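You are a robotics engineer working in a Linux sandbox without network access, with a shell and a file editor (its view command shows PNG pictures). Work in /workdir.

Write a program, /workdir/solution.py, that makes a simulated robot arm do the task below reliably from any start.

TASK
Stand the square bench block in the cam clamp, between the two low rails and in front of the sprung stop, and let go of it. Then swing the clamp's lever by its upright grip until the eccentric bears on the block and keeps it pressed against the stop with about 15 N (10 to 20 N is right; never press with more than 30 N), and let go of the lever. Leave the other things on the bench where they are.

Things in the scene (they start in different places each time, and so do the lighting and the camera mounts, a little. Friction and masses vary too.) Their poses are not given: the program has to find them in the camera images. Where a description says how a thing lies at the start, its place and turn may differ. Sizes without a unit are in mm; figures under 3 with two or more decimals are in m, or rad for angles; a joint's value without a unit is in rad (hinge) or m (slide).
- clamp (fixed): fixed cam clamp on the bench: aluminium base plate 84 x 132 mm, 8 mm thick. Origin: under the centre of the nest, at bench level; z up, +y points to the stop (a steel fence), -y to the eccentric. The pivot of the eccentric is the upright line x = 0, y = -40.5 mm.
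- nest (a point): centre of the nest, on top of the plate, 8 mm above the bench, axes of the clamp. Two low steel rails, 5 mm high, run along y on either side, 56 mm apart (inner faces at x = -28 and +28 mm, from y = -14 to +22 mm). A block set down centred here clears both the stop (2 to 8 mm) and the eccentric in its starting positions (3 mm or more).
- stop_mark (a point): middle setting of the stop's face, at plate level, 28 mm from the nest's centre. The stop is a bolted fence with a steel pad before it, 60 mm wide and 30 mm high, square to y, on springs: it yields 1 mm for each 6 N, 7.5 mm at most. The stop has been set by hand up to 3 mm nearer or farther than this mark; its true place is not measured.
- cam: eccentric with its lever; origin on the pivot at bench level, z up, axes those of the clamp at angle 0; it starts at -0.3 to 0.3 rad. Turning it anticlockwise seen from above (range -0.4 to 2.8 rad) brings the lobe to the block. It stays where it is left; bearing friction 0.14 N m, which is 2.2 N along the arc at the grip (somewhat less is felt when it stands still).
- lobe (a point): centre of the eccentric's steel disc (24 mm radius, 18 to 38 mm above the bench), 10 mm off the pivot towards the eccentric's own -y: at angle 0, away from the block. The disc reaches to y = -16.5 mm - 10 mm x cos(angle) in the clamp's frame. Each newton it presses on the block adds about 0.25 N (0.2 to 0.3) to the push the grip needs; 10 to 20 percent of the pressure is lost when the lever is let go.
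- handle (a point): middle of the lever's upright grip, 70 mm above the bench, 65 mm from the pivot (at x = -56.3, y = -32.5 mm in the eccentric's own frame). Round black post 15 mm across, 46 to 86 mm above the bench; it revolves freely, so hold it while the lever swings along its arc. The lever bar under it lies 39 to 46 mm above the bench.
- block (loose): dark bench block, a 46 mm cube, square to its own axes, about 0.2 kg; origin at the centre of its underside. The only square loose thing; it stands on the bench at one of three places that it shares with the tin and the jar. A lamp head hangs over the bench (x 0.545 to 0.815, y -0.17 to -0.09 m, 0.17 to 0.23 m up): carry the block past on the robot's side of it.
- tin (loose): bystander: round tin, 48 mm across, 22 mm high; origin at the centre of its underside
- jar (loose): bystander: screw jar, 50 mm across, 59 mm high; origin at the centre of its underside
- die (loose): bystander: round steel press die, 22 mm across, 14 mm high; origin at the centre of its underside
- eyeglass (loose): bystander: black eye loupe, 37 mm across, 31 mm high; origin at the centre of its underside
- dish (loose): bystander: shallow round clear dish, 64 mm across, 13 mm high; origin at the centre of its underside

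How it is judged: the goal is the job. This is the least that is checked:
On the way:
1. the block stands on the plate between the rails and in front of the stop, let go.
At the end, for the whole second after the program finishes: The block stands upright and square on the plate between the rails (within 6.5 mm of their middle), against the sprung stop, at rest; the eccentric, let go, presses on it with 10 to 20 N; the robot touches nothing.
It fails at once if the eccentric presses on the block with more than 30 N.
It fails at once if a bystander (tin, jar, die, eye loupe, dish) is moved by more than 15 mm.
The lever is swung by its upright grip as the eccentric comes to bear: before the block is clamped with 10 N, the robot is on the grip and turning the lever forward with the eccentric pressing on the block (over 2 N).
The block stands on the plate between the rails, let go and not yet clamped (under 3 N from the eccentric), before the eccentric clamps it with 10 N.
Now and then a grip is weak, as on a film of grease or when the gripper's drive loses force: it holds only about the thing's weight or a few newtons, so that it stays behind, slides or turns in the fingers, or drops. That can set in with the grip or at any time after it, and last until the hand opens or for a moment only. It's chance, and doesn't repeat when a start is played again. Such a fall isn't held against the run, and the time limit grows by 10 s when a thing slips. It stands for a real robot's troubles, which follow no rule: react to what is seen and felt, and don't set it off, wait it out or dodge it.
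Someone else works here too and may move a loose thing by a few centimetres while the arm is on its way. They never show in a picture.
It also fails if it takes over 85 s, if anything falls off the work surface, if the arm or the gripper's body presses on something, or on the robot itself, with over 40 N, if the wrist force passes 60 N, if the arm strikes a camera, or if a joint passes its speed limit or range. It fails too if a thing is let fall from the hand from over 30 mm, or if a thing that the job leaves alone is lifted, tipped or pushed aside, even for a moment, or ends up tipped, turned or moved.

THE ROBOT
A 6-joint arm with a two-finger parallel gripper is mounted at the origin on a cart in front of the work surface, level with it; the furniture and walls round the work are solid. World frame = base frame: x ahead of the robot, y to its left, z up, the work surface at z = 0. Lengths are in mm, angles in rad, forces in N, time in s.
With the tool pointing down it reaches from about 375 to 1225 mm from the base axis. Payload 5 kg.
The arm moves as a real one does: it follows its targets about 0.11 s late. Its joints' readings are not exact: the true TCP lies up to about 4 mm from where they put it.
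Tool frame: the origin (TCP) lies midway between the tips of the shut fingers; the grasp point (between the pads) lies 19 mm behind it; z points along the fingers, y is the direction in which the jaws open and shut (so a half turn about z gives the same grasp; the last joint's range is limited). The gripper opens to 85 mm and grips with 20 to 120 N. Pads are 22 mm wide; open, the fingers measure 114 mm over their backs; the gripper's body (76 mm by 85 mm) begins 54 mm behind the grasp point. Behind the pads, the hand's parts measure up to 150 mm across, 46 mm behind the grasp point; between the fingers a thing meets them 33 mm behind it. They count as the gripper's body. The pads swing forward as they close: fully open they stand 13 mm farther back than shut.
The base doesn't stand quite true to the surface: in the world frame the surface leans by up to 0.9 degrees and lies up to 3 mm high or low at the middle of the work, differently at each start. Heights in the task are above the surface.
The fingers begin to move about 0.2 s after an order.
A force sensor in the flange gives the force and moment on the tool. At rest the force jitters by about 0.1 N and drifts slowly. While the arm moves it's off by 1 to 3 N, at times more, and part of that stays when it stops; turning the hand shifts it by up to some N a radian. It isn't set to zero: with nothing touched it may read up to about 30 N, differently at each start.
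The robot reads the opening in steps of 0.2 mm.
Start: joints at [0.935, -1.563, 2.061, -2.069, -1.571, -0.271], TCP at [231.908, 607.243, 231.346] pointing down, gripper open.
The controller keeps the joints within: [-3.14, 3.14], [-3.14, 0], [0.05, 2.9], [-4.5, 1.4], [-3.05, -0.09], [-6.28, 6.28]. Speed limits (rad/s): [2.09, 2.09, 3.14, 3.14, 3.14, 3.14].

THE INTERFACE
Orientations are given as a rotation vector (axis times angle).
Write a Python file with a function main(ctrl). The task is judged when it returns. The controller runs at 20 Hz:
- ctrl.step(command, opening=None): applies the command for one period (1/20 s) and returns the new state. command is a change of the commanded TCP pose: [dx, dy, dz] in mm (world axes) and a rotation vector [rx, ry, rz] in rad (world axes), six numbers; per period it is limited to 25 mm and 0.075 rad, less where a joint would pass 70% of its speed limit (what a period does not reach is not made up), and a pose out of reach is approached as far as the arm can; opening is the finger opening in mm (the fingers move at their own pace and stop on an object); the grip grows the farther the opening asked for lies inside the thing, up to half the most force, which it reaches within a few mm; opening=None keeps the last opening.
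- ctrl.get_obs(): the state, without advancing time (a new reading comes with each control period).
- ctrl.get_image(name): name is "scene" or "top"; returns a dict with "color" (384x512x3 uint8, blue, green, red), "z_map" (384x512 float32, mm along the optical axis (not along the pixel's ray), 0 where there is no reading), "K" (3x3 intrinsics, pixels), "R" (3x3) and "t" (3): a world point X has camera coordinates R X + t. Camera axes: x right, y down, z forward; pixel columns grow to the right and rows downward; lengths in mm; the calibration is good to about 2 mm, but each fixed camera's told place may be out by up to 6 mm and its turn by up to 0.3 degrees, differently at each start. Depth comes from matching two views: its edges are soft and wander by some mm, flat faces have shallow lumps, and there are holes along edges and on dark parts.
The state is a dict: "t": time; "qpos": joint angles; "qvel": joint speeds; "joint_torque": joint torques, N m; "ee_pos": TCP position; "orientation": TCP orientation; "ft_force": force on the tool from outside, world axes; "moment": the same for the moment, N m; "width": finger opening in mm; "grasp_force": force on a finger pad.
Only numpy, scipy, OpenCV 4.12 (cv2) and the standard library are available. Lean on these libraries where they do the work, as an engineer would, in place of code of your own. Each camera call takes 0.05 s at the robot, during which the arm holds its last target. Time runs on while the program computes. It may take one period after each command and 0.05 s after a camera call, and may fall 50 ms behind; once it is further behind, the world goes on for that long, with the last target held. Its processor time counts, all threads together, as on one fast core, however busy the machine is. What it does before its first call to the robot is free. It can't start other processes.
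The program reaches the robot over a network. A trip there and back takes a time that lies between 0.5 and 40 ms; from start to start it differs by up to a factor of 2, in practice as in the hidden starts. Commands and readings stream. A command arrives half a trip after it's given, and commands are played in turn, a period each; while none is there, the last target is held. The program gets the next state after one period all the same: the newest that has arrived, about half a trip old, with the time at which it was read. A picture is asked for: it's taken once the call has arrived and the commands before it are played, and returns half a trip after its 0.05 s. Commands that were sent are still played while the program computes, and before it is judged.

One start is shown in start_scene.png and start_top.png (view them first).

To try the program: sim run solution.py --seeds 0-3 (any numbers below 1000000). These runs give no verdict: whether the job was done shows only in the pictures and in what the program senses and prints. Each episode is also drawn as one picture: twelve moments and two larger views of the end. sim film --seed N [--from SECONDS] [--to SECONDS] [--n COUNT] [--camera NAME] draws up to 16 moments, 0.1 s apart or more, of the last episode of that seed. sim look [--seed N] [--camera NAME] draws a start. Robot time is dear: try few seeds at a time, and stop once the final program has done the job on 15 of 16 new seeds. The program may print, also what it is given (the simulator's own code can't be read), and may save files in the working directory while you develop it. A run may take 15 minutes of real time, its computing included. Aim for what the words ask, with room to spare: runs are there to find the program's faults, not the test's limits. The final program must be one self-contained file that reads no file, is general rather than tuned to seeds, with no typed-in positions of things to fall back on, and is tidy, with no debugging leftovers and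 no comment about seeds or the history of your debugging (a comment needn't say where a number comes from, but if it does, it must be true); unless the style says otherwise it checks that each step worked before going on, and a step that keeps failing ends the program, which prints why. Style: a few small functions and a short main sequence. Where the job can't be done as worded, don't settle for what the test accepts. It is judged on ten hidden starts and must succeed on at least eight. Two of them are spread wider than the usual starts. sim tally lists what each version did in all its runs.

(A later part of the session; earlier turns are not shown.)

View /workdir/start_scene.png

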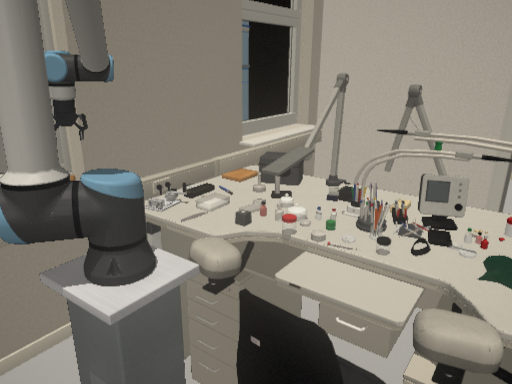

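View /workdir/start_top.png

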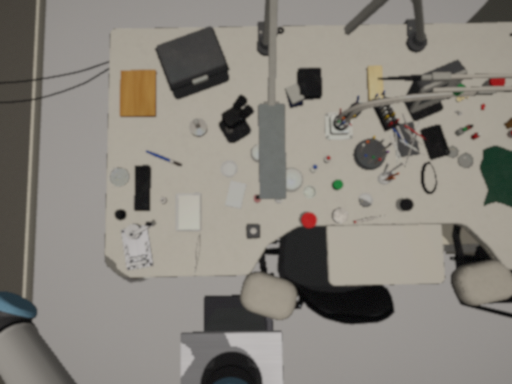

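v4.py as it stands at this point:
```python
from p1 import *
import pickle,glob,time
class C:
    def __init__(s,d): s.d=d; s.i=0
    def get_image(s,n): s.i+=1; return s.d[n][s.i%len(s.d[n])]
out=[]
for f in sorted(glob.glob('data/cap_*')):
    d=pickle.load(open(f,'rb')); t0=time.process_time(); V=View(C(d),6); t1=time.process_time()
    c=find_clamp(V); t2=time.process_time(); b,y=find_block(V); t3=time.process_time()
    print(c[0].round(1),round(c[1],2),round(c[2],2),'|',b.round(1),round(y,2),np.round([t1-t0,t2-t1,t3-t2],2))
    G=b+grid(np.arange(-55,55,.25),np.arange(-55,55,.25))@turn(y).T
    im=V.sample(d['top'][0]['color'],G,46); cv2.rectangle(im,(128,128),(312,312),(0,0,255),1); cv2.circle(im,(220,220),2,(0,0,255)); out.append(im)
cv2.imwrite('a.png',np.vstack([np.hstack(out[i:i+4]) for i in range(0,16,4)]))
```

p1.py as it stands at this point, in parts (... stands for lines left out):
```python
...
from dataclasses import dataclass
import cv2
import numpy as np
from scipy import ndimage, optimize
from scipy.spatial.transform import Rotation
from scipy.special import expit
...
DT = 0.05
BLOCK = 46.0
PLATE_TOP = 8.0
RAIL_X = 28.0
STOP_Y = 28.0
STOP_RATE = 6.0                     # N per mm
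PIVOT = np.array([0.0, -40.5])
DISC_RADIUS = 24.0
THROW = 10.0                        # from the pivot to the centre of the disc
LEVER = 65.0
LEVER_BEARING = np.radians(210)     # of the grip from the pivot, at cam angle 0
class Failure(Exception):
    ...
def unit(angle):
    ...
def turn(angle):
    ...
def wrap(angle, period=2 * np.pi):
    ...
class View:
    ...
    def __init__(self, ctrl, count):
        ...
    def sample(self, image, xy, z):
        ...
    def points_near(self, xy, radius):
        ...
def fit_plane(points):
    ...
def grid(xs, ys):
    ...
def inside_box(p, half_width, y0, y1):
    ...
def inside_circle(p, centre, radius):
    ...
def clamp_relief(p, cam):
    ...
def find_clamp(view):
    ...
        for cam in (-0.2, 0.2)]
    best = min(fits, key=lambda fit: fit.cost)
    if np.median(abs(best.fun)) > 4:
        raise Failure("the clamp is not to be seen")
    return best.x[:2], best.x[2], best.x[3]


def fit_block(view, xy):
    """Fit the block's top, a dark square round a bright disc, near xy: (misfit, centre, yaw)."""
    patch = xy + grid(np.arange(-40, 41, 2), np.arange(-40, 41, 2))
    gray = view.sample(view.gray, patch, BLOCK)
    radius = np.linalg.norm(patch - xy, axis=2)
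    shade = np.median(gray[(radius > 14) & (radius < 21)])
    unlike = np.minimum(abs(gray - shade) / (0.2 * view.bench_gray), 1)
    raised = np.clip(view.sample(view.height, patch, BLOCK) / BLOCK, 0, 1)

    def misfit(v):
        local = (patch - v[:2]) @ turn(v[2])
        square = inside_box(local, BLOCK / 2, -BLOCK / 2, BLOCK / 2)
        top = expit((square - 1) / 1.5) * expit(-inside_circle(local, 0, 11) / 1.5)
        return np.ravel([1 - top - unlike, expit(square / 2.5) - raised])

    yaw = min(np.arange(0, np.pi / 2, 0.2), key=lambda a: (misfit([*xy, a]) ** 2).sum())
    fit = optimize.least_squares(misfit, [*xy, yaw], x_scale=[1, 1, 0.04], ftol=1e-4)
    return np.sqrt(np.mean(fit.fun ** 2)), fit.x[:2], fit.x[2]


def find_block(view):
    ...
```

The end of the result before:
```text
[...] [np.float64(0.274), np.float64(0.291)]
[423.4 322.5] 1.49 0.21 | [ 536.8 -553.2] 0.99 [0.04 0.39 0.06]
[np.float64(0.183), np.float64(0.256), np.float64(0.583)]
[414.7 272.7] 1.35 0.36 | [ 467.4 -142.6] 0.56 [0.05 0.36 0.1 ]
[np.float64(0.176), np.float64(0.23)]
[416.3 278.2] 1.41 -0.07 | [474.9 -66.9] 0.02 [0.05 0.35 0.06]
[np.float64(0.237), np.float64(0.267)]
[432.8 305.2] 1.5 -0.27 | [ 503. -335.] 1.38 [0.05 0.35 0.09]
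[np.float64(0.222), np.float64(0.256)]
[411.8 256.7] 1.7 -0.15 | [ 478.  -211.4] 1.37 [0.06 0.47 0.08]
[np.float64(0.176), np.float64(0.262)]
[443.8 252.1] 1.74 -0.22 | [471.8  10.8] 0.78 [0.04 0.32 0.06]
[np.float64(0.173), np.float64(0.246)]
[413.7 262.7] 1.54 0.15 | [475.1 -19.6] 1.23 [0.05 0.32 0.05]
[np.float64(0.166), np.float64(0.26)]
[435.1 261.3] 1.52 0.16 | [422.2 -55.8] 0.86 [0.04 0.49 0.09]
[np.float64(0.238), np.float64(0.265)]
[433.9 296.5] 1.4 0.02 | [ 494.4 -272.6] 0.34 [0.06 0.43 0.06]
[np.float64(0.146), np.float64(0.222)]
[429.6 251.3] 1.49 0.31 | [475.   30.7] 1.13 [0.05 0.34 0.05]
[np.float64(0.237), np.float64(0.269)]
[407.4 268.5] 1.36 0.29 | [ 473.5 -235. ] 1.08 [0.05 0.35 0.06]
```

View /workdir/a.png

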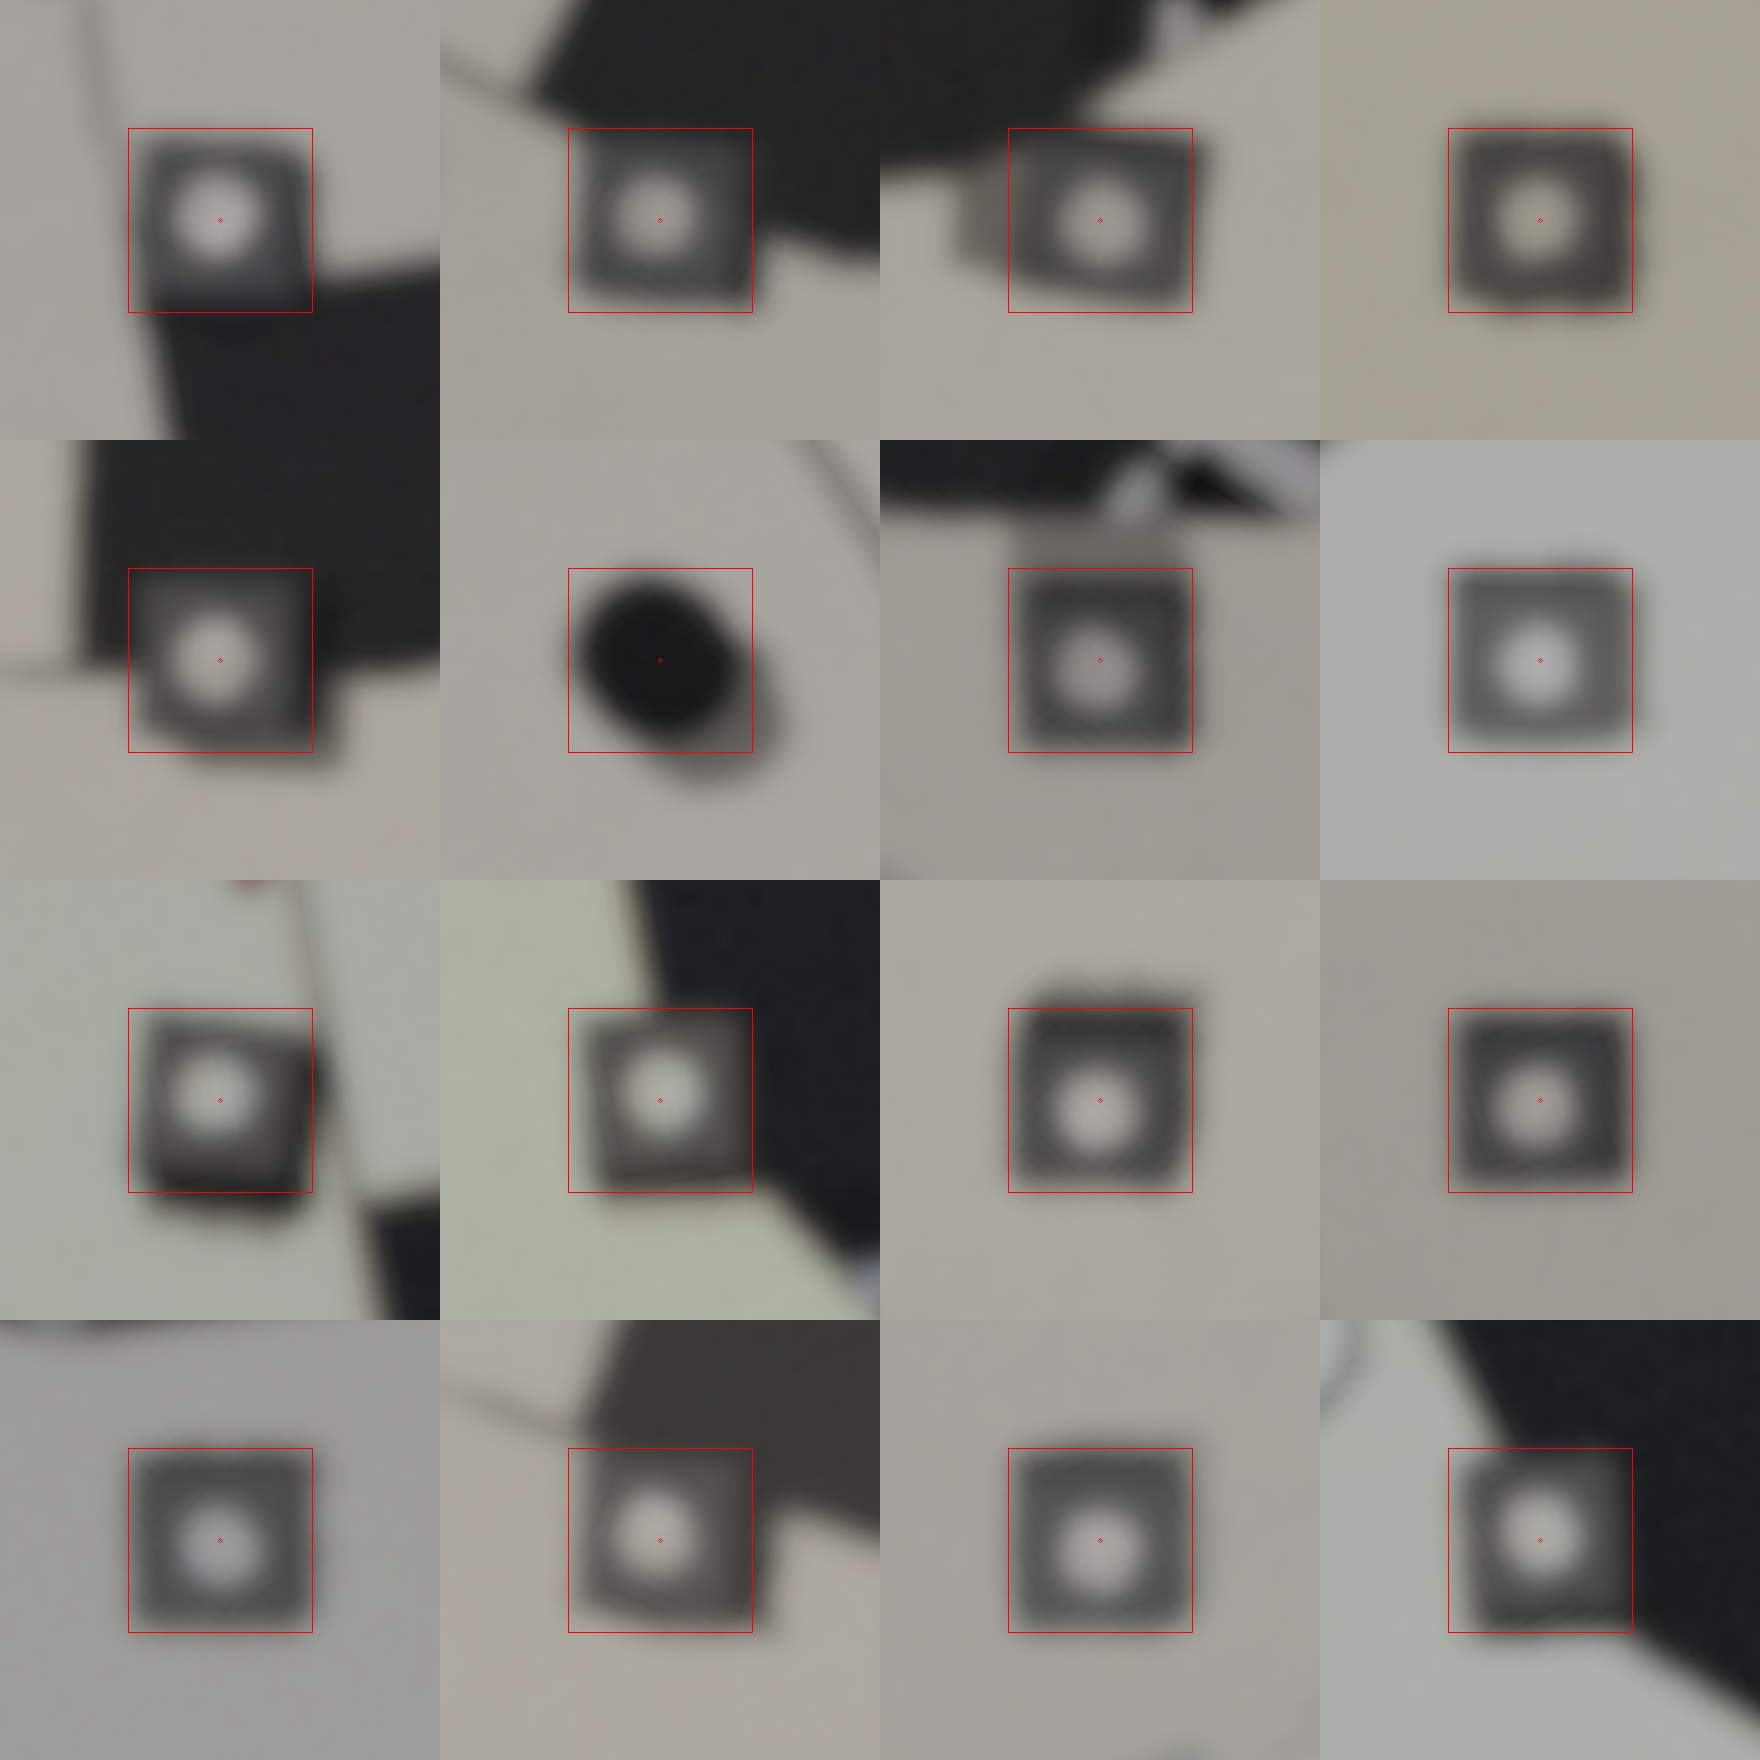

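```bash
cd /workdir; python3 - <<'E'
s=open('p1.py').read()
s=s[:s.index('def fit_block')]+'''def block_yaw(view, centre):
    """The turn at which a square about the centre best matches the pictures' shades and heights."""
    offsets = grid(np.arange(-36, 37, 2), np.arange(-36, 37, 2))
    radius = np.linalg.norm(offsets, axis=2)
    gray = view.sample(view.gray, centre + offsets, BLOCK)
    shade = np.median(gray[(radius > 14) & (radius < 21)])
    alike = 1 - np.minimum(abs(gray - shade) / (0.3 * view.bench_gray), 1)
    raised = np.clip(view.sample(view.height, centre + offsets, BLOCK) / BLOCK, 0, 1)
    corners = np.exp(4j * np.arctan2(offsets[..., 1], offsets[..., 0]))
    harmonic = ((alike + raised) * corners * np.exp(-((radius - 26) / 5) ** 2)).sum()
    return np.angle(-harmonic) / 4


def find_block(view):
    """Centre and yaw of the block, known by its height and the bright disc on its dark top."""
    bench = grid(np.arange(250, 1000, 2), np.arange(-650, 650, 2))
    gray = view.sample(view.gray, bench, BLOCK) / view.bench_gray
    level = abs(cv2.blur(view.sample(view.height, bench, BLOCK), (13, 13)) - BLOCK - 2) < 14
    ring = cv2.circle(np.zeros((17, 17), np.uint8), (8, 8), 8, 1)
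    contrast = (cv2.blur(gray, (7, 7)) - cv2.dilate(gray, ring)) * level
    _, best, _, (col, row) = cv2.minMaxLoc(contrast)
    c2=contrast.copy(); c2[max(row-15,0):row+15,max(col-15,0):col+15]=0; print('contrast',round(best,2),c2.max().round(2)) #DBG
    if best < 0.12:
        raise Failure("the block is not to be seen standing upright")
    centre = bench[row, col]
    offsets = grid(np.arange(-15, 16), np.arange(-15, 16))
    for _ in range(3):
        patch = view.sample(view.gray, centre + offsets, BLOCK)
        inner = np.linalg.norm(offsets, axis=2) <= 15
        weight = np.maximum(patch[inner] - np.median(patch[inner]), 0)
        centre = centre + np.average(offsets[inner], axis=0, weights=weight)
    return centre, block_yaw(view, centre)
'''
open('p1.py','w').write(s)
E
OMP_NUM_THREADS=1 python3 v4.py
cat > p2.py <<'E'


# ---------------------------------------------------------------- motion

class Arm:
    """The hand, pointing down, placed by its tip and by the yaw of its jaws' axis."""

    def __init__(self, ctrl):
        self.ctrl = ctrl
        self.state = ctrl.get_obs()
        self.target = self.position
        jaws = Rotation.from_rotvec(self.state["orientation"]).as_matrix()[:, 1]
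        self.yaw = np.arctan2(jaws[1], jaws[0])

    @property
    def position(self):
        return np.array(self.state["ee_pos"])

    @property
    def force(self):
        return np.array(self.state["ft_force"])

    @property
    def width(self):
        return self.state["width"]

    def step(self, shift=(0, 0, 0), twist=0.0, opening=None):
        self.state = self.ctrl.step([*shift, 0, 0, twist], opening)
        self.target = self.target + shift
        self.yaw += twist

    def wait(self, seconds, opening=None):
        """Stand still; returns the mean force of the last readings."""
        forces = []
        for _ in range(round(seconds / DT)):
            self.step(opening=opening)
            forces.append(self.force)
        return np.mean(forces[-3:], axis=0)

    def move(self, goal, yaw=None, speed=300, opening=None):
        """Move the target in a straight line, starting and ending smoothly."""
        shift = np.asarray(goal) - self.target
        twist = 0 if yaw is None else yaw - self.yaw
        length = np.linalg.norm(shift)
        seconds = max(1.57 * length / speed, 1.57 * abs(twist) / 1.3, np.sqrt(length / 250), DT)
        progress = (1 - np.cos(np.linspace(0, np.pi, int(np.ceil(seconds / DT)) + 1))) / 2
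        for share in np.diff(progress):
            self.step(shift * share, twist * share, opening)
E
cat > dev.py <<'E'

# ---- dev wrapper
import pickle as _p
class _Log:
    def __init__(s,c): s.c=c; s.rows=[]; s.cmd=np.array(c.get_obs()['ee_pos']); s.marks=[]; s.ims=[]
    def step(s,c,o=None):
        st=s.c.step(c,o); s.cmd=s.cmd+c[:3]; s.rows.append(dict(st,cmd=s.cmd.copy())); return st
    def get_obs(s): return s.c.get_obs()
    def get_image(s,n):
        im=s.c.get_image(n); s.ims.append((n,len(s.rows),im)); return im
_L=None
def mark(*a):
    _L.marks.append((len(_L.rows),)+a); print('%.1f'%_L.get_obs()['t'],*[np.round(x,2) if isinstance(x,(np.ndarray,float,list)) else x for x in a])
_main=main
def main(ctrl):
    global _L
    _L=_Log(ctrl)
    try: _main(_L)
    finally:
        im=ctrl.get_image('top'); c=-im['R'].T@im['t']; n='data/log_%d_%d.pkl'%(c[0]*10,c[2]*10); print(n)
        _p.dump((_L.rows,_L.marks,_L.ims if KEEP else []),open(n,'wb'))
KEEP=False
E
cat > e1.py <<'E'

def probe(arm,d,far,v,th):
    f0=arm.wait(.4); d=np.array(d,float); p0=arm.target.copy(); mark('probe',d)
    for _ in range(int(far/v/DT)):
        arm.step(d*v*DT)
        if -(arm.force-f0)@d>th: break
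    f=arm.wait(.5); mark('hit',arm.position,arm.target,f-f0)
    p=arm.position
    for _ in range(16): arm.step(-d*.2)
    return p
def main(ctrl):
    arm=Arm(ctrl); V=View(ctrl,6); o,yaw,cam=find_clamp(V); mark('clamp',o,yaw,cam)
    ex=np.append(unit(yaw),0); ey=np.append(unit(yaw+np.pi/2),0); ez=np.array([0,0,1.]); O=np.append(o,0)
    arm.move(O+110*ez,arm.yaw+wrap(yaw-arm.yaw,np.pi),opening=0)
    arm.move(O+25*ez,speed=100)
    p=probe(arm,-ez,30,10,4); O[2]=p[2]-8
    arm.move(O+10.5*ez+8*ex+4*ey); probe(arm,ex,30,10,4)
    arm.move(O+10.5*ez-8*ex+4*ey); probe(arm,-ex,30,10,4)
    arm.move(O+26*ez)
    for x in (-18,18):
        arm.move(O+26*ez+x*ex+3*ey); probe(arm,ey,30,10,4)
    arm.move(O+26*ez); probe(arm,-ey,30,10,4)
    arm.move(O+26*ez); probe(arm,-ey,30,5,4)
    arm.move(O+42*ez); probe(arm,-ey,30,10,4)
    arm.move(O+120*ez)
E
cat p1.py p2.py e1.py dev.py > t.py; sim run t.py --seeds 0-1
```

View /workdir/a.png

```text
contrast 0.38 0.07
[421.8 304.9] 1.69 0.12 | [ 454.7 -328.5] -0.2 [0.1  0.39 0.06]
contrast 0.34 0.08
[420.3 322.4] 1.37 0.05 | [ 489.2 -258.4] 0.48 [0.07 0.34 0.06]
contrast 0.3 0.04
[435.  288.3] 1.4 -0.13 | [ 490.9 -174.5] -0.2 [0.05 0.41 0.06]
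contrast 0.37 0.08
[411.5 257. ] 1.82 0.04 | [422.2 -21.5] -0.19 [0.05 0.38 0.06]
contrast 0.37 0.11
[420.2 284.5] 1.81 -0.04 | [ 470.3 -263.6] 0.07 [0.07 0.44 0.07]
contrast 0.41 0.06
[423.4 322.5] 1.49 0.21 | [ 466.3 -267.7] -0.33 [0.06 0.4  0.07]
contrast 0.33 0.06
[414.7 272.7] 1.35 0.36 | [ 469.9 -142. ] 0.55 [0.07 0.43 0.06]
contrast 0.31 0.04
[416.3 278.2] 1.41 -0.07 | [476.  -67.4] 0.03 [0.07 0.49 0.08]
contrast 0.33 0.07
[432.8 305.2] 1.5 -0.27 | [ 504.2 -336.9] -0.21 [0.07 0.51 0.07]
contrast 0.35 0.06
[411.8 256.7] 1.7 -0.15 | [ 476.7 -213.3] -0.19 [0.07 0.5  0.08]
contrast 0.34 0.06
[443.8 252.1] 1.74 -0.22 | [474.3  12.1] 0.72 [0.07 0.48 0.07]
contrast 0.41 0.06
[413.7 262.7] 1.54 0.15 | [476.5 -18.6] -0.33 [0.07 0.52 0.08]
contrast 0.33 0.05
[435.1 261.3] 1.52 0.16 | [423.2 -54.6] -0.71 [0.08 0.54 0.08]
contrast 0.31 0.07
[433.9 296.5] 1.4 0.02 | [ 493.3 -274.4] 0.28 [0.07 0.56 0.08]
contrast 0.34 0.07
[429.6 251.3] 1.49 0.31 | [476.1  33. ] -0.47 [0.06 0.53 0.07]
contrast 0.37 0.08
[407.4 268.5] 1.36 0.29 | [ 472.4 -236.3] -0.46 [0.07 0.52 0.08]
seed 0: stopped at 5.50 s: the force at the wrist passed 60 N (5.5 s, 0.12 s of it while the program computed)
  peaks (forces smoothed over 0.04 s; joint_speed as a share of its limit): {'wrist_N': 60.64, 'joint_speed': 0.25}
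  printed:
    0.7 clamp [420.74 322.19] 1.38 0.04
    4.3 probe [-0. -0. -1.]
seed 1: stopped at 6.19 s: the force at the wrist passed 60 N (6.19 s, 0.1 s of it while the program computed)
  peaks (forces smoothed over 0.04 s; joint_speed as a share of its limit): {'wrist_N': 60.55, 'joint_speed': 0.27}
  printed:
    0.6 clamp [411.5  257.04] 1.83 0.06
    4.6 probe [-0. -0. -1.]
seed 0 drawn, picture: /workdir/pics/film_18_0.png
seed 1 drawn, picture: /workdir/pics/film_18_1.png
2 run
```

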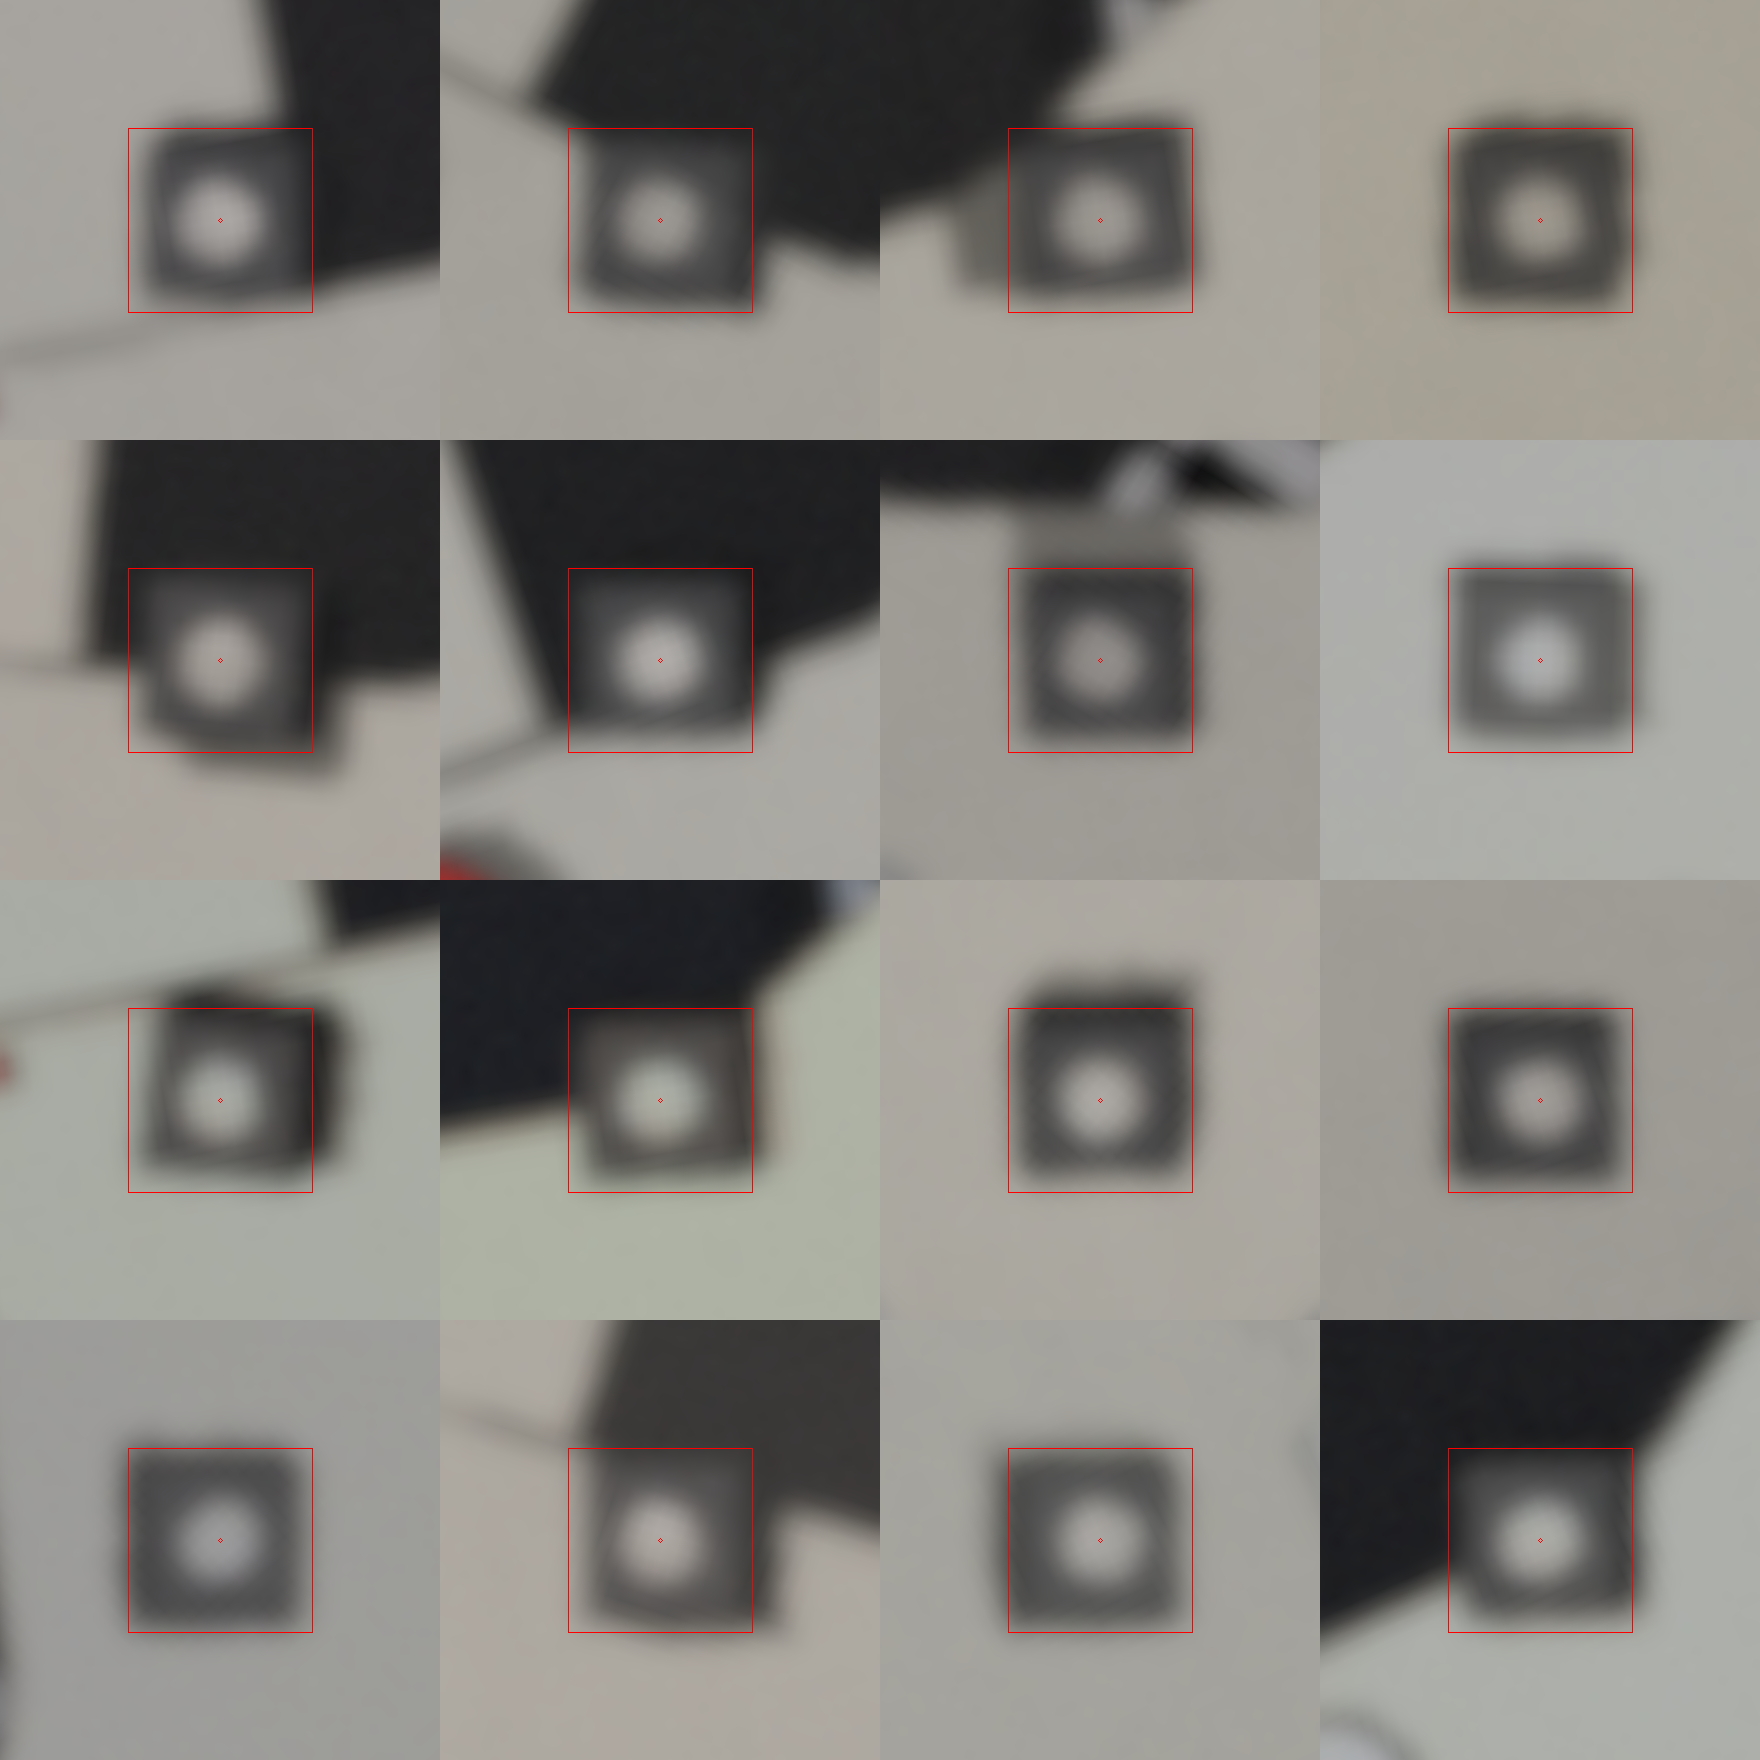

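```bash
cd /workdir; python3 - <<'E'
s=open('e1.py').read()
s=s[:s.index('def main')]
s='''
def probe(arm,d,far,v,th):
    f0=arm.wait(.3); d=np.array(d,float); p0=arm.target.copy(); mark('probe',d); rows=[]
    def rec(): rows.append([arm.target@d,arm.position@d,-(arm.force-f0)@d])
    for _ in range(int(far/v/DT)):
        arm.step(d*v*DT); rec()
        if -(arm.force-f0)@d>th: break
    p=arm.position
    arm.step(d*((p-arm.target)@d)); rec()
    for _ in range(7): arm.step(); rec()
    for _ in range(12): arm.step(-d*.1); rec()
    r=np.array(rows[-25:]); r[:,:2]-=p@d; print(r.T.round(2))
    mark('hit',p)
    return p
def main(ctrl):
    np.set_printoptions(linewidth=250,suppress=True)
    arm=Arm(ctrl); V=View(ctrl,6); o,yaw,cam=find_clamp(V); mark('clamp',o,yaw,cam)
    ex=np.append(unit(yaw),0); ey=np.append(unit(yaw+np.pi/2),0); ez=np.array([0,0,1.]); O=np.append(o,0)
    arm.move(O+110*ez,arm.yaw+wrap(yaw-arm.yaw,np.pi),opening=0)
    arm.move(O+20*ez,speed=100)
    p=probe(arm,-ez,30,3,3); O[2]=p[2]-8
    arm.move(O+10.5*ez+8*ex+4*ey); probe(arm,ex,30,5,3)
    arm.move(O+10.5*ez-8*ex+4*ey); probe(arm,-ex,30,5,3)
    arm.move(O+26*ez)
    for x in (-18,18):
        arm.move(O+26*ez+x*ex+3*ey); probe(arm,ey,30,8,5)
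    arm.move(O+26*ez); probe(arm,-ey,30,5,3)
    arm.move(O+42*ez); probe(arm,-ey,30,5,3)
    arm.move(O+120*ez)
'''
open('e1.py','w').write(s)
E
cat p1.py p2.py e1.py dev.py > t.py; sim run t.py --seeds 0-1
```

```text
seed 0: ran (36.9 s, 0.11 s of it while the program computed)
  peaks (forces smoothed over 0.04 s; joint_speed as a share of its limit): {'wrist_N': 24.38, 'joint_speed': 0.25}
  printed:
    0.6 clamp [420.74 322.19] 1.38 0.04
    4.3 probe [-0. -0. -1.]
    [[-0.08  0.07  0.22  0.37  0.52  0.    0.    0.    0.    0.    0.    0.    0.   -0.1  -0.2  -0.3  -0.4  -0.5  -0.6  -0.7  -0.8  -0.9  -1.   -1.1  -1.2 ]
     [-0.52 -0.37 -0.22 -0.07  0.    0.04  0.05 -0.03 -0.06 -0.07 -0.07 -0.07 -0.07 -0.07 -0.07 -0.1  -0.15 -0.23 -0.31 -0.41 -0.51 -0.61 -0.71 -0.81 -0.91]
     [ 0.18 -0.09  0.22  2.43 13.03 20.94 23.38  9.17  3.98  3.28  3.03  3.21  3.26  3.47  3.02  1.19 -0.02 -0.02 -0.1  -0.03 -0.2  -0.22 -0.26  0.03 -0.1 ]]
    7.0 hit [420.79 322.22  15.42]
    7.5 probe [0.19 0.98 0.  ]
    [[-0.13  0.12  0.37  0.62  0.87  0.    0.    0.    0.    0.    0.    0.    0.   -0.1  -0.2  -0.3  -0.4  -0.5  -0.6  -0.7  -0.8  -0.9  -1.   -1.1  -1.2 ]
     [-0.85 -0.61 -0.36 -0.14  0.    0.12  0.18 -0.01 -0.09 -0.13 -0.14 -0.14 -0.14 -0.14 -0.15 -0.18 -0.22 -0.28 -0.34 -0.42 -0.51 -0.61 -0.71 -0.81 -0.91]
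     [ 0.15 -0.05 -0.29  1.53  4.25  6.9   8.4   5.67  3.87  3.18  2.81  2.83  2.8   2.74  2.55  1.9   1.54  0.72  0.26  0.07 -0.02  0.26  0.17  0.33  0.23]]
    9.8 hit [419.49 336.59  17.87]
    10.4 probe [-0.19 -0.98 -0.  ]
    [[-0.13  0.12  0.37  0.62  0.87  0.    0.    0.    0.    0.    0.    0.    0.   -0.1  -0.2  -0.3  -0.4  -0.5  -0.6  -0.7  -0.8  -0.9  -1.   -1.1  -1.2 ]
     [-0.86 -0.61 -0.36 -0.14  0.    0.13  0.18 -0.01 -0.09 -0.13 -0.14 -0.15 -0.15 -0.15 -0.15 -0.18 -0.23 -0.28 -0.35 -0.42 -0.52 -0.62 -0.72 -0.82 -0.92]
     [ 0.3   0.14  0.29  2.05  4.68  7.75  9.31  5.91  4.22  3.33  3.02  2.54  2.87  2.89  2.6   2.14  1.4   0.47 -0.12 -0.09  0.08  0.12  0.19  0.14  0.1 ]]
    15.9 hit [411.12 294.14  17.95]
    16.9 probe [-0.98  0.19  0.  ]
    [[-0.17  0.23  0.63  1.03  1.43  0.    0.    0.    0.    0.    0.    0.    0.   -0.1  -0.2  -0.3  -0.4  -0.5  -0.6  -0.7  -0.8  -0.9  -1.   -1.1  -1.2 ]
     [-1.32 -0.93 -0.61 -0.31  0.    0.31  0.52  0.19 -0.09 -0.21 -0.25 -0.27 -0.27 -0.27 -0.28 -0.31 -0.38 -0.44 -0.52 -0.6  -0.68 -0.75 -0.83 -0.9  -0.98]
     [ 0.65  0.86  2.5   3.99  5.33  6.94  7.82  6.61  5.51  5.18  4.86  4.64  4.77  4.89  4.64  4.31  4.01  3.6   3.36  2.74  2.47  2.15  1.74  1.2   1.06]]
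    20.3 hit [396.49 308.65  33.52]
    21.0 probe [-0.98  0.19  0.  ]
    [[-0.2   0.2   0.6   1.    1.4   0.    0.    0.    0.    0.    0.    0.    0.   -0.1  -0.2  -0.3  -0.4  -0.5  -0.6  -0.7  -0.8  -0.9  -1.   -1.1  -1.2 ]
     [-1.35 -0.95 -0.62 -0.31  0.    0.3   0.51  0.19 -0.08 -0.19 -0.23 -0.25 -0.25 -0.25 -0.25 -0.29 -0.35 -0.42 -0.5  -0.57 -0.65 -0.72 -0.8  -0.87 -0.95]
     [ 0.28  0.68  2.11  3.89  5.31  6.83  7.62  6.42  5.66  4.81  4.37  4.29  4.5   4.4   4.29  4.28  3.77  3.54  3.35  3.03  2.54  2.36  2.12  1.79  1.31]]
    24.4 hit [404.22 343.82  33.51]
    25.0 probe [ 0.98 -0.19 -0.  ]
    [[-0.13  0.12  0.37  0.62  0.87 -0.   -0.   -0.   -0.   -0.   -0.   -0.   -0.   -0.1  -0.2  -0.3  -0.4  -0.5  -0.6  -0.7  -0.8  -0.9  -1.   -1.1  -1.2 ]
     [-0.87 -0.62 -0.37 -0.13  0.    0.1   0.13 -0.06 -0.13 -0.16 -0.17 -0.17 -0.17 -0.17 -0.17 -0.2  -0.24 -0.28 -0.34 -0.43 -0.52 -0.62 -0.72 -0.82 -0.92]
     [ 0.03  0.5   0.38  1.37  3.87  5.38  6.14  3.64  1.97  1.29  1.15  1.09  1.27  1.13  1.07  0.73  0.37 -0.06 -0.21 -0.09 -0.09 -0.16  0.07 -0.19 -0.18]]
    29.3 hit [435.83 319.19  33.35]
    29.9 probe [ 0.98 -0.19 -0.  ]
    [[-0.02  0.23  0.48  0.73  0.98  0.    0.    0.    0.    0.    0.    0.    0.   -0.1  -0.2  -0.3  -0.4  -0.5  -0.6  -0.7  -0.8  -0.9  -1.   -1.1  -1.2 ]
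     [-0.75 -0.51 -0.32 -0.16  0.    0.15  0.23 -0.02 -0.16 -0.21 -0.23 -0.23 -0.23 -0.23 -0.24 -0.28 -0.32 -0.39 -0.45 -0.52 -0.59 -0.66 -0.74 -0.83 -0.92]
     [ 0.1   0.87  1.67  2.44  3.94  5.32  5.79  4.68  3.09  2.93  2.75  2.63  2.75  2.63  2.64  2.48  1.98  1.89  1.22  1.03  0.55  0.33 -0.1  -0.03  0.11]]
    34.9 hit [439.39 318.46  49.28]
    data/log_4061_13751.pkl
seed 1: ran (38.44 s, 0.05 s of it while the program computed)
  peaks (forces smoothed over 0.04 s; joint_speed as a share of its limit): {'wrist_N': 19.77, 'joint_speed': 0.27}
  printed:
    0.6 clamp [411.5  257.04] 1.83 0.06
    4.5 probe [-0. -0. -1.]
    [[-0.15 -0.    0.15  0.3   0.45  0.    0.    0.    0.    0.    0.    0.    0.   -0.1  -0.2  -0.3  -0.4  -0.5  -0.6  -0.7  -0.8  -0.9  -1.   -1.1  -1.2 ]
     [-0.59 -0.44 -0.29 -0.14  0.    0.08  0.11  0.03 -0.02 -0.03 -0.03 -0.03 -0.03 -0.03 -0.03 -0.07 -0.13 -0.21 -0.31 -0.41 -0.51 -0.61 -0.71 -0.81 -0.91]
     [ 0.54  0.65  0.46  0.64  4.2  15.99 21.16  8.85  3.78  2.47  2.35  2.38  2.41  2.57  2.28  0.9   0.69  0.55  0.66  0.75  0.45  0.38  0.36  0.37  0.52]]
    8.6 hit [411.51 257.04  11.15]
    9.1 probe [-0.26  0.97  0.  ]
    [[-0.16  0.09  0.34  0.59  0.84  0.    0.    0.    0.    0.    0.    0.    0.   -0.1  -0.2  -0.3  -0.4  -0.5  -0.6  -0.7  -0.8  -0.9  -1.   -1.1  -1.2 ]
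     [-0.89 -0.64 -0.39 -0.15  0.    0.12  0.17 -0.02 -0.1  -0.13 -0.14 -0.14 -0.14 -0.14 -0.15 -0.18 -0.22 -0.27 -0.33 -0.42 -0.51 -0.61 -0.71 -0.81 -0.91]
     [ 0.18  0.04 -0.23  1.19  4.17  7.22  8.17  5.25  3.42  2.75  2.5   2.54  2.61  2.42  2.36  1.9   1.16  0.33 -0.19 -0.24 -0.21 -0.36 -0.36 -0.2  -0.28]]
    10.7 hit [405.08 265.59  13.65]
    11.3 probe [ 0.26 -0.97 -0.  ]
    [[-0.19  0.06  0.31  0.56  0.81 -0.   -0.   -0.   -0.   -0.   -0.   -0.   -0.   -0.1  -0.2  -0.3  -0.4  -0.5  -0.6  -0.7  -0.8  -0.9  -1.   -1.1  -1.2 ]
     [-0.92 -0.67 -0.41 -0.17  0.    0.12  0.17 -0.01 -0.09 -0.11 -0.12 -0.13 -0.13 -0.13 -0.13 -0.16 -0.21 -0.26 -0.33 -0.42 -0.51 -0.61 -0.71 -0.81 -0.91]
     [ 0.56  0.09 -0.1   0.67  4.1   6.95  8.36  5.51  3.96  3.    2.78  2.75  2.88  2.76  2.74  1.95  1.56  0.81  0.65  0.54  0.42  0.29  0.25  0.41  0.11]]
    17.5 hit [416.2  223.69  13.64]
    18.5 probe [-0.97 -0.26  0.  ]
    [[-0.23  0.17  0.57  0.97  1.37  0.    0.    0.    0.    0.    0.    0.    0.   -0.1  -0.2  -0.3  -0.4  -0.5  -0.6  -0.7  -0.8  -0.9  -1.   -1.1  -1.2 ]
     [-1.38 -0.98 -0.63 -0.32  0.    0.32  0.55  0.28 -0.   -0.13 -0.18 -0.2  -0.2  -0.21 -0.21 -0.25 -0.31 -0.38 -0.46 -0.54 -0.62 -0.69 -0.77 -0.85 -0.93]
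     [ 0.53  0.69  2.3   3.83  5.47  7.75  8.17  7.15  5.45  4.7   4.51  4.17  4.27  4.33  4.16  4.    3.89  3.35  2.81  2.44  2.47  1.79  1.56  1.15  0.54]]
    21.4 hit [400.25 235.42  29.24]
    22.1 probe [-0.97 -0.26  0.  ]
    [[-0.23  0.17  0.57  0.97  1.37  0.    0.    0.    0.    0.    0.    0.    0.   -0.1  -0.2  -0.3  -0.4  -0.5  -0.6  -0.7  -0.8  -0.9  -1.   -1.1  -1.2 ]
     [-1.38 -0.98 -0.61 -0.31  0.    0.31  0.53  0.27 -0.03 -0.15 -0.19 -0.21 -0.21 -0.21 -0.22 -0.26 -0.32 -0.38 -0.46 -0.54 -0.62 -0.69 -0.77 -0.84 -0.92]
     [ 0.98  0.72  2.37  4.31  5.41  6.93  7.71  6.63  4.74  4.12  3.75  3.76  3.66  3.8   3.7   3.54  3.11  3.02  2.42  2.11  1.9   1.62  1.38  0.88  0.52]]
    24.9 hit [391.38 270.31  29.25]
    25.5 probe [ 0.97  0.26 -0.  ]
    [[-0.01  0.24  0.49  0.74  0.99  0.    0.    0.    0.    0.    0.    0.    0.   -0.1  -0.2  -0.3  -0.4  -0.5  -0.6  -0.7  -0.8  -0.9  -1.   -1.1  -1.2 ]
     [-0.74 -0.49 -0.25 -0.11  0.    0.1   0.14 -0.03 -0.13 -0.17 -0.18 -0.18 -0.18 -0.19 -0.19 -0.21 -0.25 -0.29 -0.35 -0.42 -0.52 -0.62 -0.72 -0.82 -0.92]
     [-0.42 -0.41 -0.01  2.21  3.92  5.43  6.39  3.25  1.67  1.1   0.85  0.65  0.79  0.77  0.65  0.72  0.19 -0.06 -0.19 -0.15 -0.02 -0.14 -0.08 -0.02 -0.31]]
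    30.2 hit [428.41 261.56  29.01]
    30.9 probe [ 0.97  0.26 -0.  ]
    [[-0.11  0.14  0.39  0.64  0.89 -0.   -0.   -0.   -0.   -0.   -0.   -0.   -0.   -0.1  -0.2  -0.3  -0.4  -0.5  -0.6  -0.7  -0.8  -0.9  -1.   -1.1  -1.2 ]
     [-0.85 -0.6  -0.37 -0.18  0.    0.18  0.29  0.1  -0.07 -0.13 -0.14 -0.15 -0.15 -0.15 -0.15 -0.19 -0.25 -0.32 -0.39 -0.46 -0.54 -0.63 -0.72 -0.82 -0.92]
     [ 1.05  0.87  1.31  2.13  3.01  4.11  4.27  3.85  2.86  2.51  2.44  2.37  2.33  2.29  2.29  2.06  1.94  1.54  1.44  1.22  1.02  1.03  1.1   0.92  0.69]]
    36.4 hit [432.62 262.66  45.06]
    data/log_4225_13697.pkl
seed 0 drawn, picture: /workdir/pics/film_20_0.png
seed 1 drawn, picture: /workdir/pics/film_20_1.png
2 run
```

```bash
cd /workdir; cat > l1.py <<'E'
import pickle,numpy as np
np.set_printoptions(linewidth=200,suppress=True,precision=3)
for f in ('data/log_4061_13751.pkl','data/log_4225_13697.pkl'):
    rows,marks,_=pickle.load(open(f,'rb'))
    F=np.array([r['ft_force'] for r in rows]);M=np.array([r['moment'] for r in rows])
    for a,b in zip(marks[1::2],marks[2::2]):
        i,j=a[0],b[0]-12
        dF=F[j-3:j].mean(0)-F[i-3:i].mean(0); dM=M[j-3:j].mean(0)-M[i-3:i].mean(0)
        print(F[i-3:i].mean(0),dF,dM,'r',np.cross(dF,dM)/(dF@dF)*1000,M[i-4:i].std(0))
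    print([ (r['width'],round(r['grasp_force'],1)) for r in rows[:40:2]])
    print(F[:90:4]-F[0])
E
python3 l1.py
```

View /workdir/pics/film_20_0.png

```text
[ 11.108   7.132 -20.651] [-1.614 -0.733  3.169] [-0.139  0.448  0.   ] r [-107.717  -33.254  -62.572] [0.007 0.006 0.004]
[ 11.21    6.234 -21.02 ] [-0.578 -2.757  0.957] [-0.817 -0.006 -0.011] r [   4.109  -89.134 -254.297] [0.02  0.007 0.001]
[ 11.063   6.957 -20.729] [-0.134  2.894 -0.844] [ 0.857 -0.02  -0.027] r [ -10.326  -79.8   -271.954] [0.031 0.005 0.002]
[ 11.147   7.135 -21.19 ] [ 4.651 -0.987 -3.003] [-0.333 -1.254 -0.022] r [-118.417   34.81  -194.861] [0.019 0.015 0.003]
[ 10.507   6.684 -21.182] [ 4.154 -1.601 -2.062] [-0.422 -1.055 -0.01 ] r [ -89.72    37.916 -210.146] [0.023 0.023 0.002]
[ 10.717   7.121 -20.906] [-1.029  0.825 -0.362] [ 0.285  0.321 -0.004] r [  60.353  -57.136 -302.118] [0.021 0.009 0.004]
[ 10.927   7.496 -20.868] [-2.69   0.376  1.151] [ 0.216  0.679 -0.005] r [ -89.99    27.02  -219.191] [0.004 0.014 0.004]
[(85.47, 0.0), (85.47, 0.0), (84.804, 0.0), (72.15, 0.0), (57.72, 0.0), (42.624, 0.0), (26.862000000000002, 0.0), (10.878, 0.0), (0.222, 0.0), (0.0, 0.0), (0.0, 0.0), (0.0, 0.0), (0.0, 0.0), (0.0, 0.0), (0.0, 0.0), (0.0, 0.0), (0.0, 0.0), (0.0, 0.0), (0.0, 0.0), (0.0, 0.0)]
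[[ 0.     0.     0.   ]
 [-1.119  0.561 -0.147]
 [-0.472  1.864  0.355]
 [-0.612  0.793  0.346]
 [ 2.073  0.274  0.427]
 [ 2.315 -1.314 -0.385]
 [ 4.186 -2.665 -0.668]
 [ 3.987 -3.636 -0.394]
 [ 5.598 -3.155  0.06 ]
 [ 4.351 -5.766 -1.07 ]
 [ 4.322 -5.291 -0.404]
 [ 4.619 -5.619  0.364]
 [ 5.051 -4.644  0.494]
 [ 4.537 -5.334  0.124]
 [ 4.294 -4.495 -0.075]
 [ 4.472 -5.125 -0.043]
 [ 4.886 -5.491 -0.296]
 [ 4.371 -5.137 -0.187]
 [ 4.674 -4.957 -0.194]
 [ 4.613 -4.845 -0.037]
 [ 4.107 -5.37   0.348]
 [ 4.317 -5.262  0.027]
 [ 4.315 -5.316 -0.056]]
[ -1.902 -12.187  -5.304] [-0.316 -0.394  2.379] [-0.08   0.234  0.002] r [-94.194 -31.907 -17.784] [0.006 0.003 0.003]
[ -1.273 -12.593  -5.703] [ 0.461 -2.513  0.252] [-0.78  -0.233 -0.014] r [  14.446  -28.821 -313.676] [0.014 0.011 0.004]
[ -1.589 -12.289  -5.393] [-0.987  2.639  0.385] [ 0.721  0.154 -0.016] r [ -12.721   32.317 -254.236] [0.017 0.003 0.005]
[ -1.902 -11.932  -5.053] [ 4.177  1.092 -3.592] [ 0.557 -0.973 -0.049] r [-112.47   -56.93  -148.106] [0.025 0.007 0.006]
[ -1.789 -12.815  -5.844] [ 3.408  1.673 -2.181] [ 0.333 -0.864  0.007] r [ -97.723  -39.117 -182.695] [0.03  0.008 0.004]
[ -1.736 -12.055  -5.374] [-0.807  0.071 -0.456] [0.02  0.302 0.   ] r [ 158.999  -10.239 -283.129] [0.012 0.017 0.006]
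[ -1.118 -11.946  -5.476] [-2.155 -1.148  0.764] [-0.217  0.352 -0.025] r [ -36.64   -33.732 -154.131] [0.006 0.018 0.001]
[(85.47, 0.0), (85.47, 0.0), (84.804, 0.0), (72.15, 0.0), (57.72, 0.0), (42.624, 0.0), (26.862000000000002, 0.0), (10.878, 0.0), (0.222, 0.0), (0.0, 0.0), (0.0, 0.0), (0.0, 0.0), (0.0, 0.0), (0.0, 0.0), (0.0, 0.0), (0.0, 0.0), (0.0, 0.0), (0.0, 0.0), (0.0, 0.0), (0.0, 0.0)]
[[ 0.     0.     0.   ]
 [-0.552  1.161  0.013]
 [-0.996  0.651  0.554]
 [-1.615  0.758  0.624]
 [ 0.91   1.304 -0.358]
 [-2.08   0.811 -0.507]
 [-1.312  0.691  1.771]
 [-2.193 -0.505 -0.252]
 [-0.475  0.739 -0.121]
 [-3.147 -1.234  0.216]
 [-3.112 -0.009  0.9  ]
 [-3.186 -0.704  0.247]
 [-3.317 -0.535  1.089]
 [-2.706 -0.138  0.386]
 [-2.701  0.283  0.65 ]
 [-3.019 -0.751 -0.661]
 [-3.153 -0.451 -0.448]
 [-4.597 -0.305 -0.197]
 [-3.247 -0.729 -0.416]
 [-3.891 -0.504  0.226]
 [-3.811 -0.459  0.127]
 [-3.58  -0.057  0.262]
 [-3.565 -0.594  0.565]]
```

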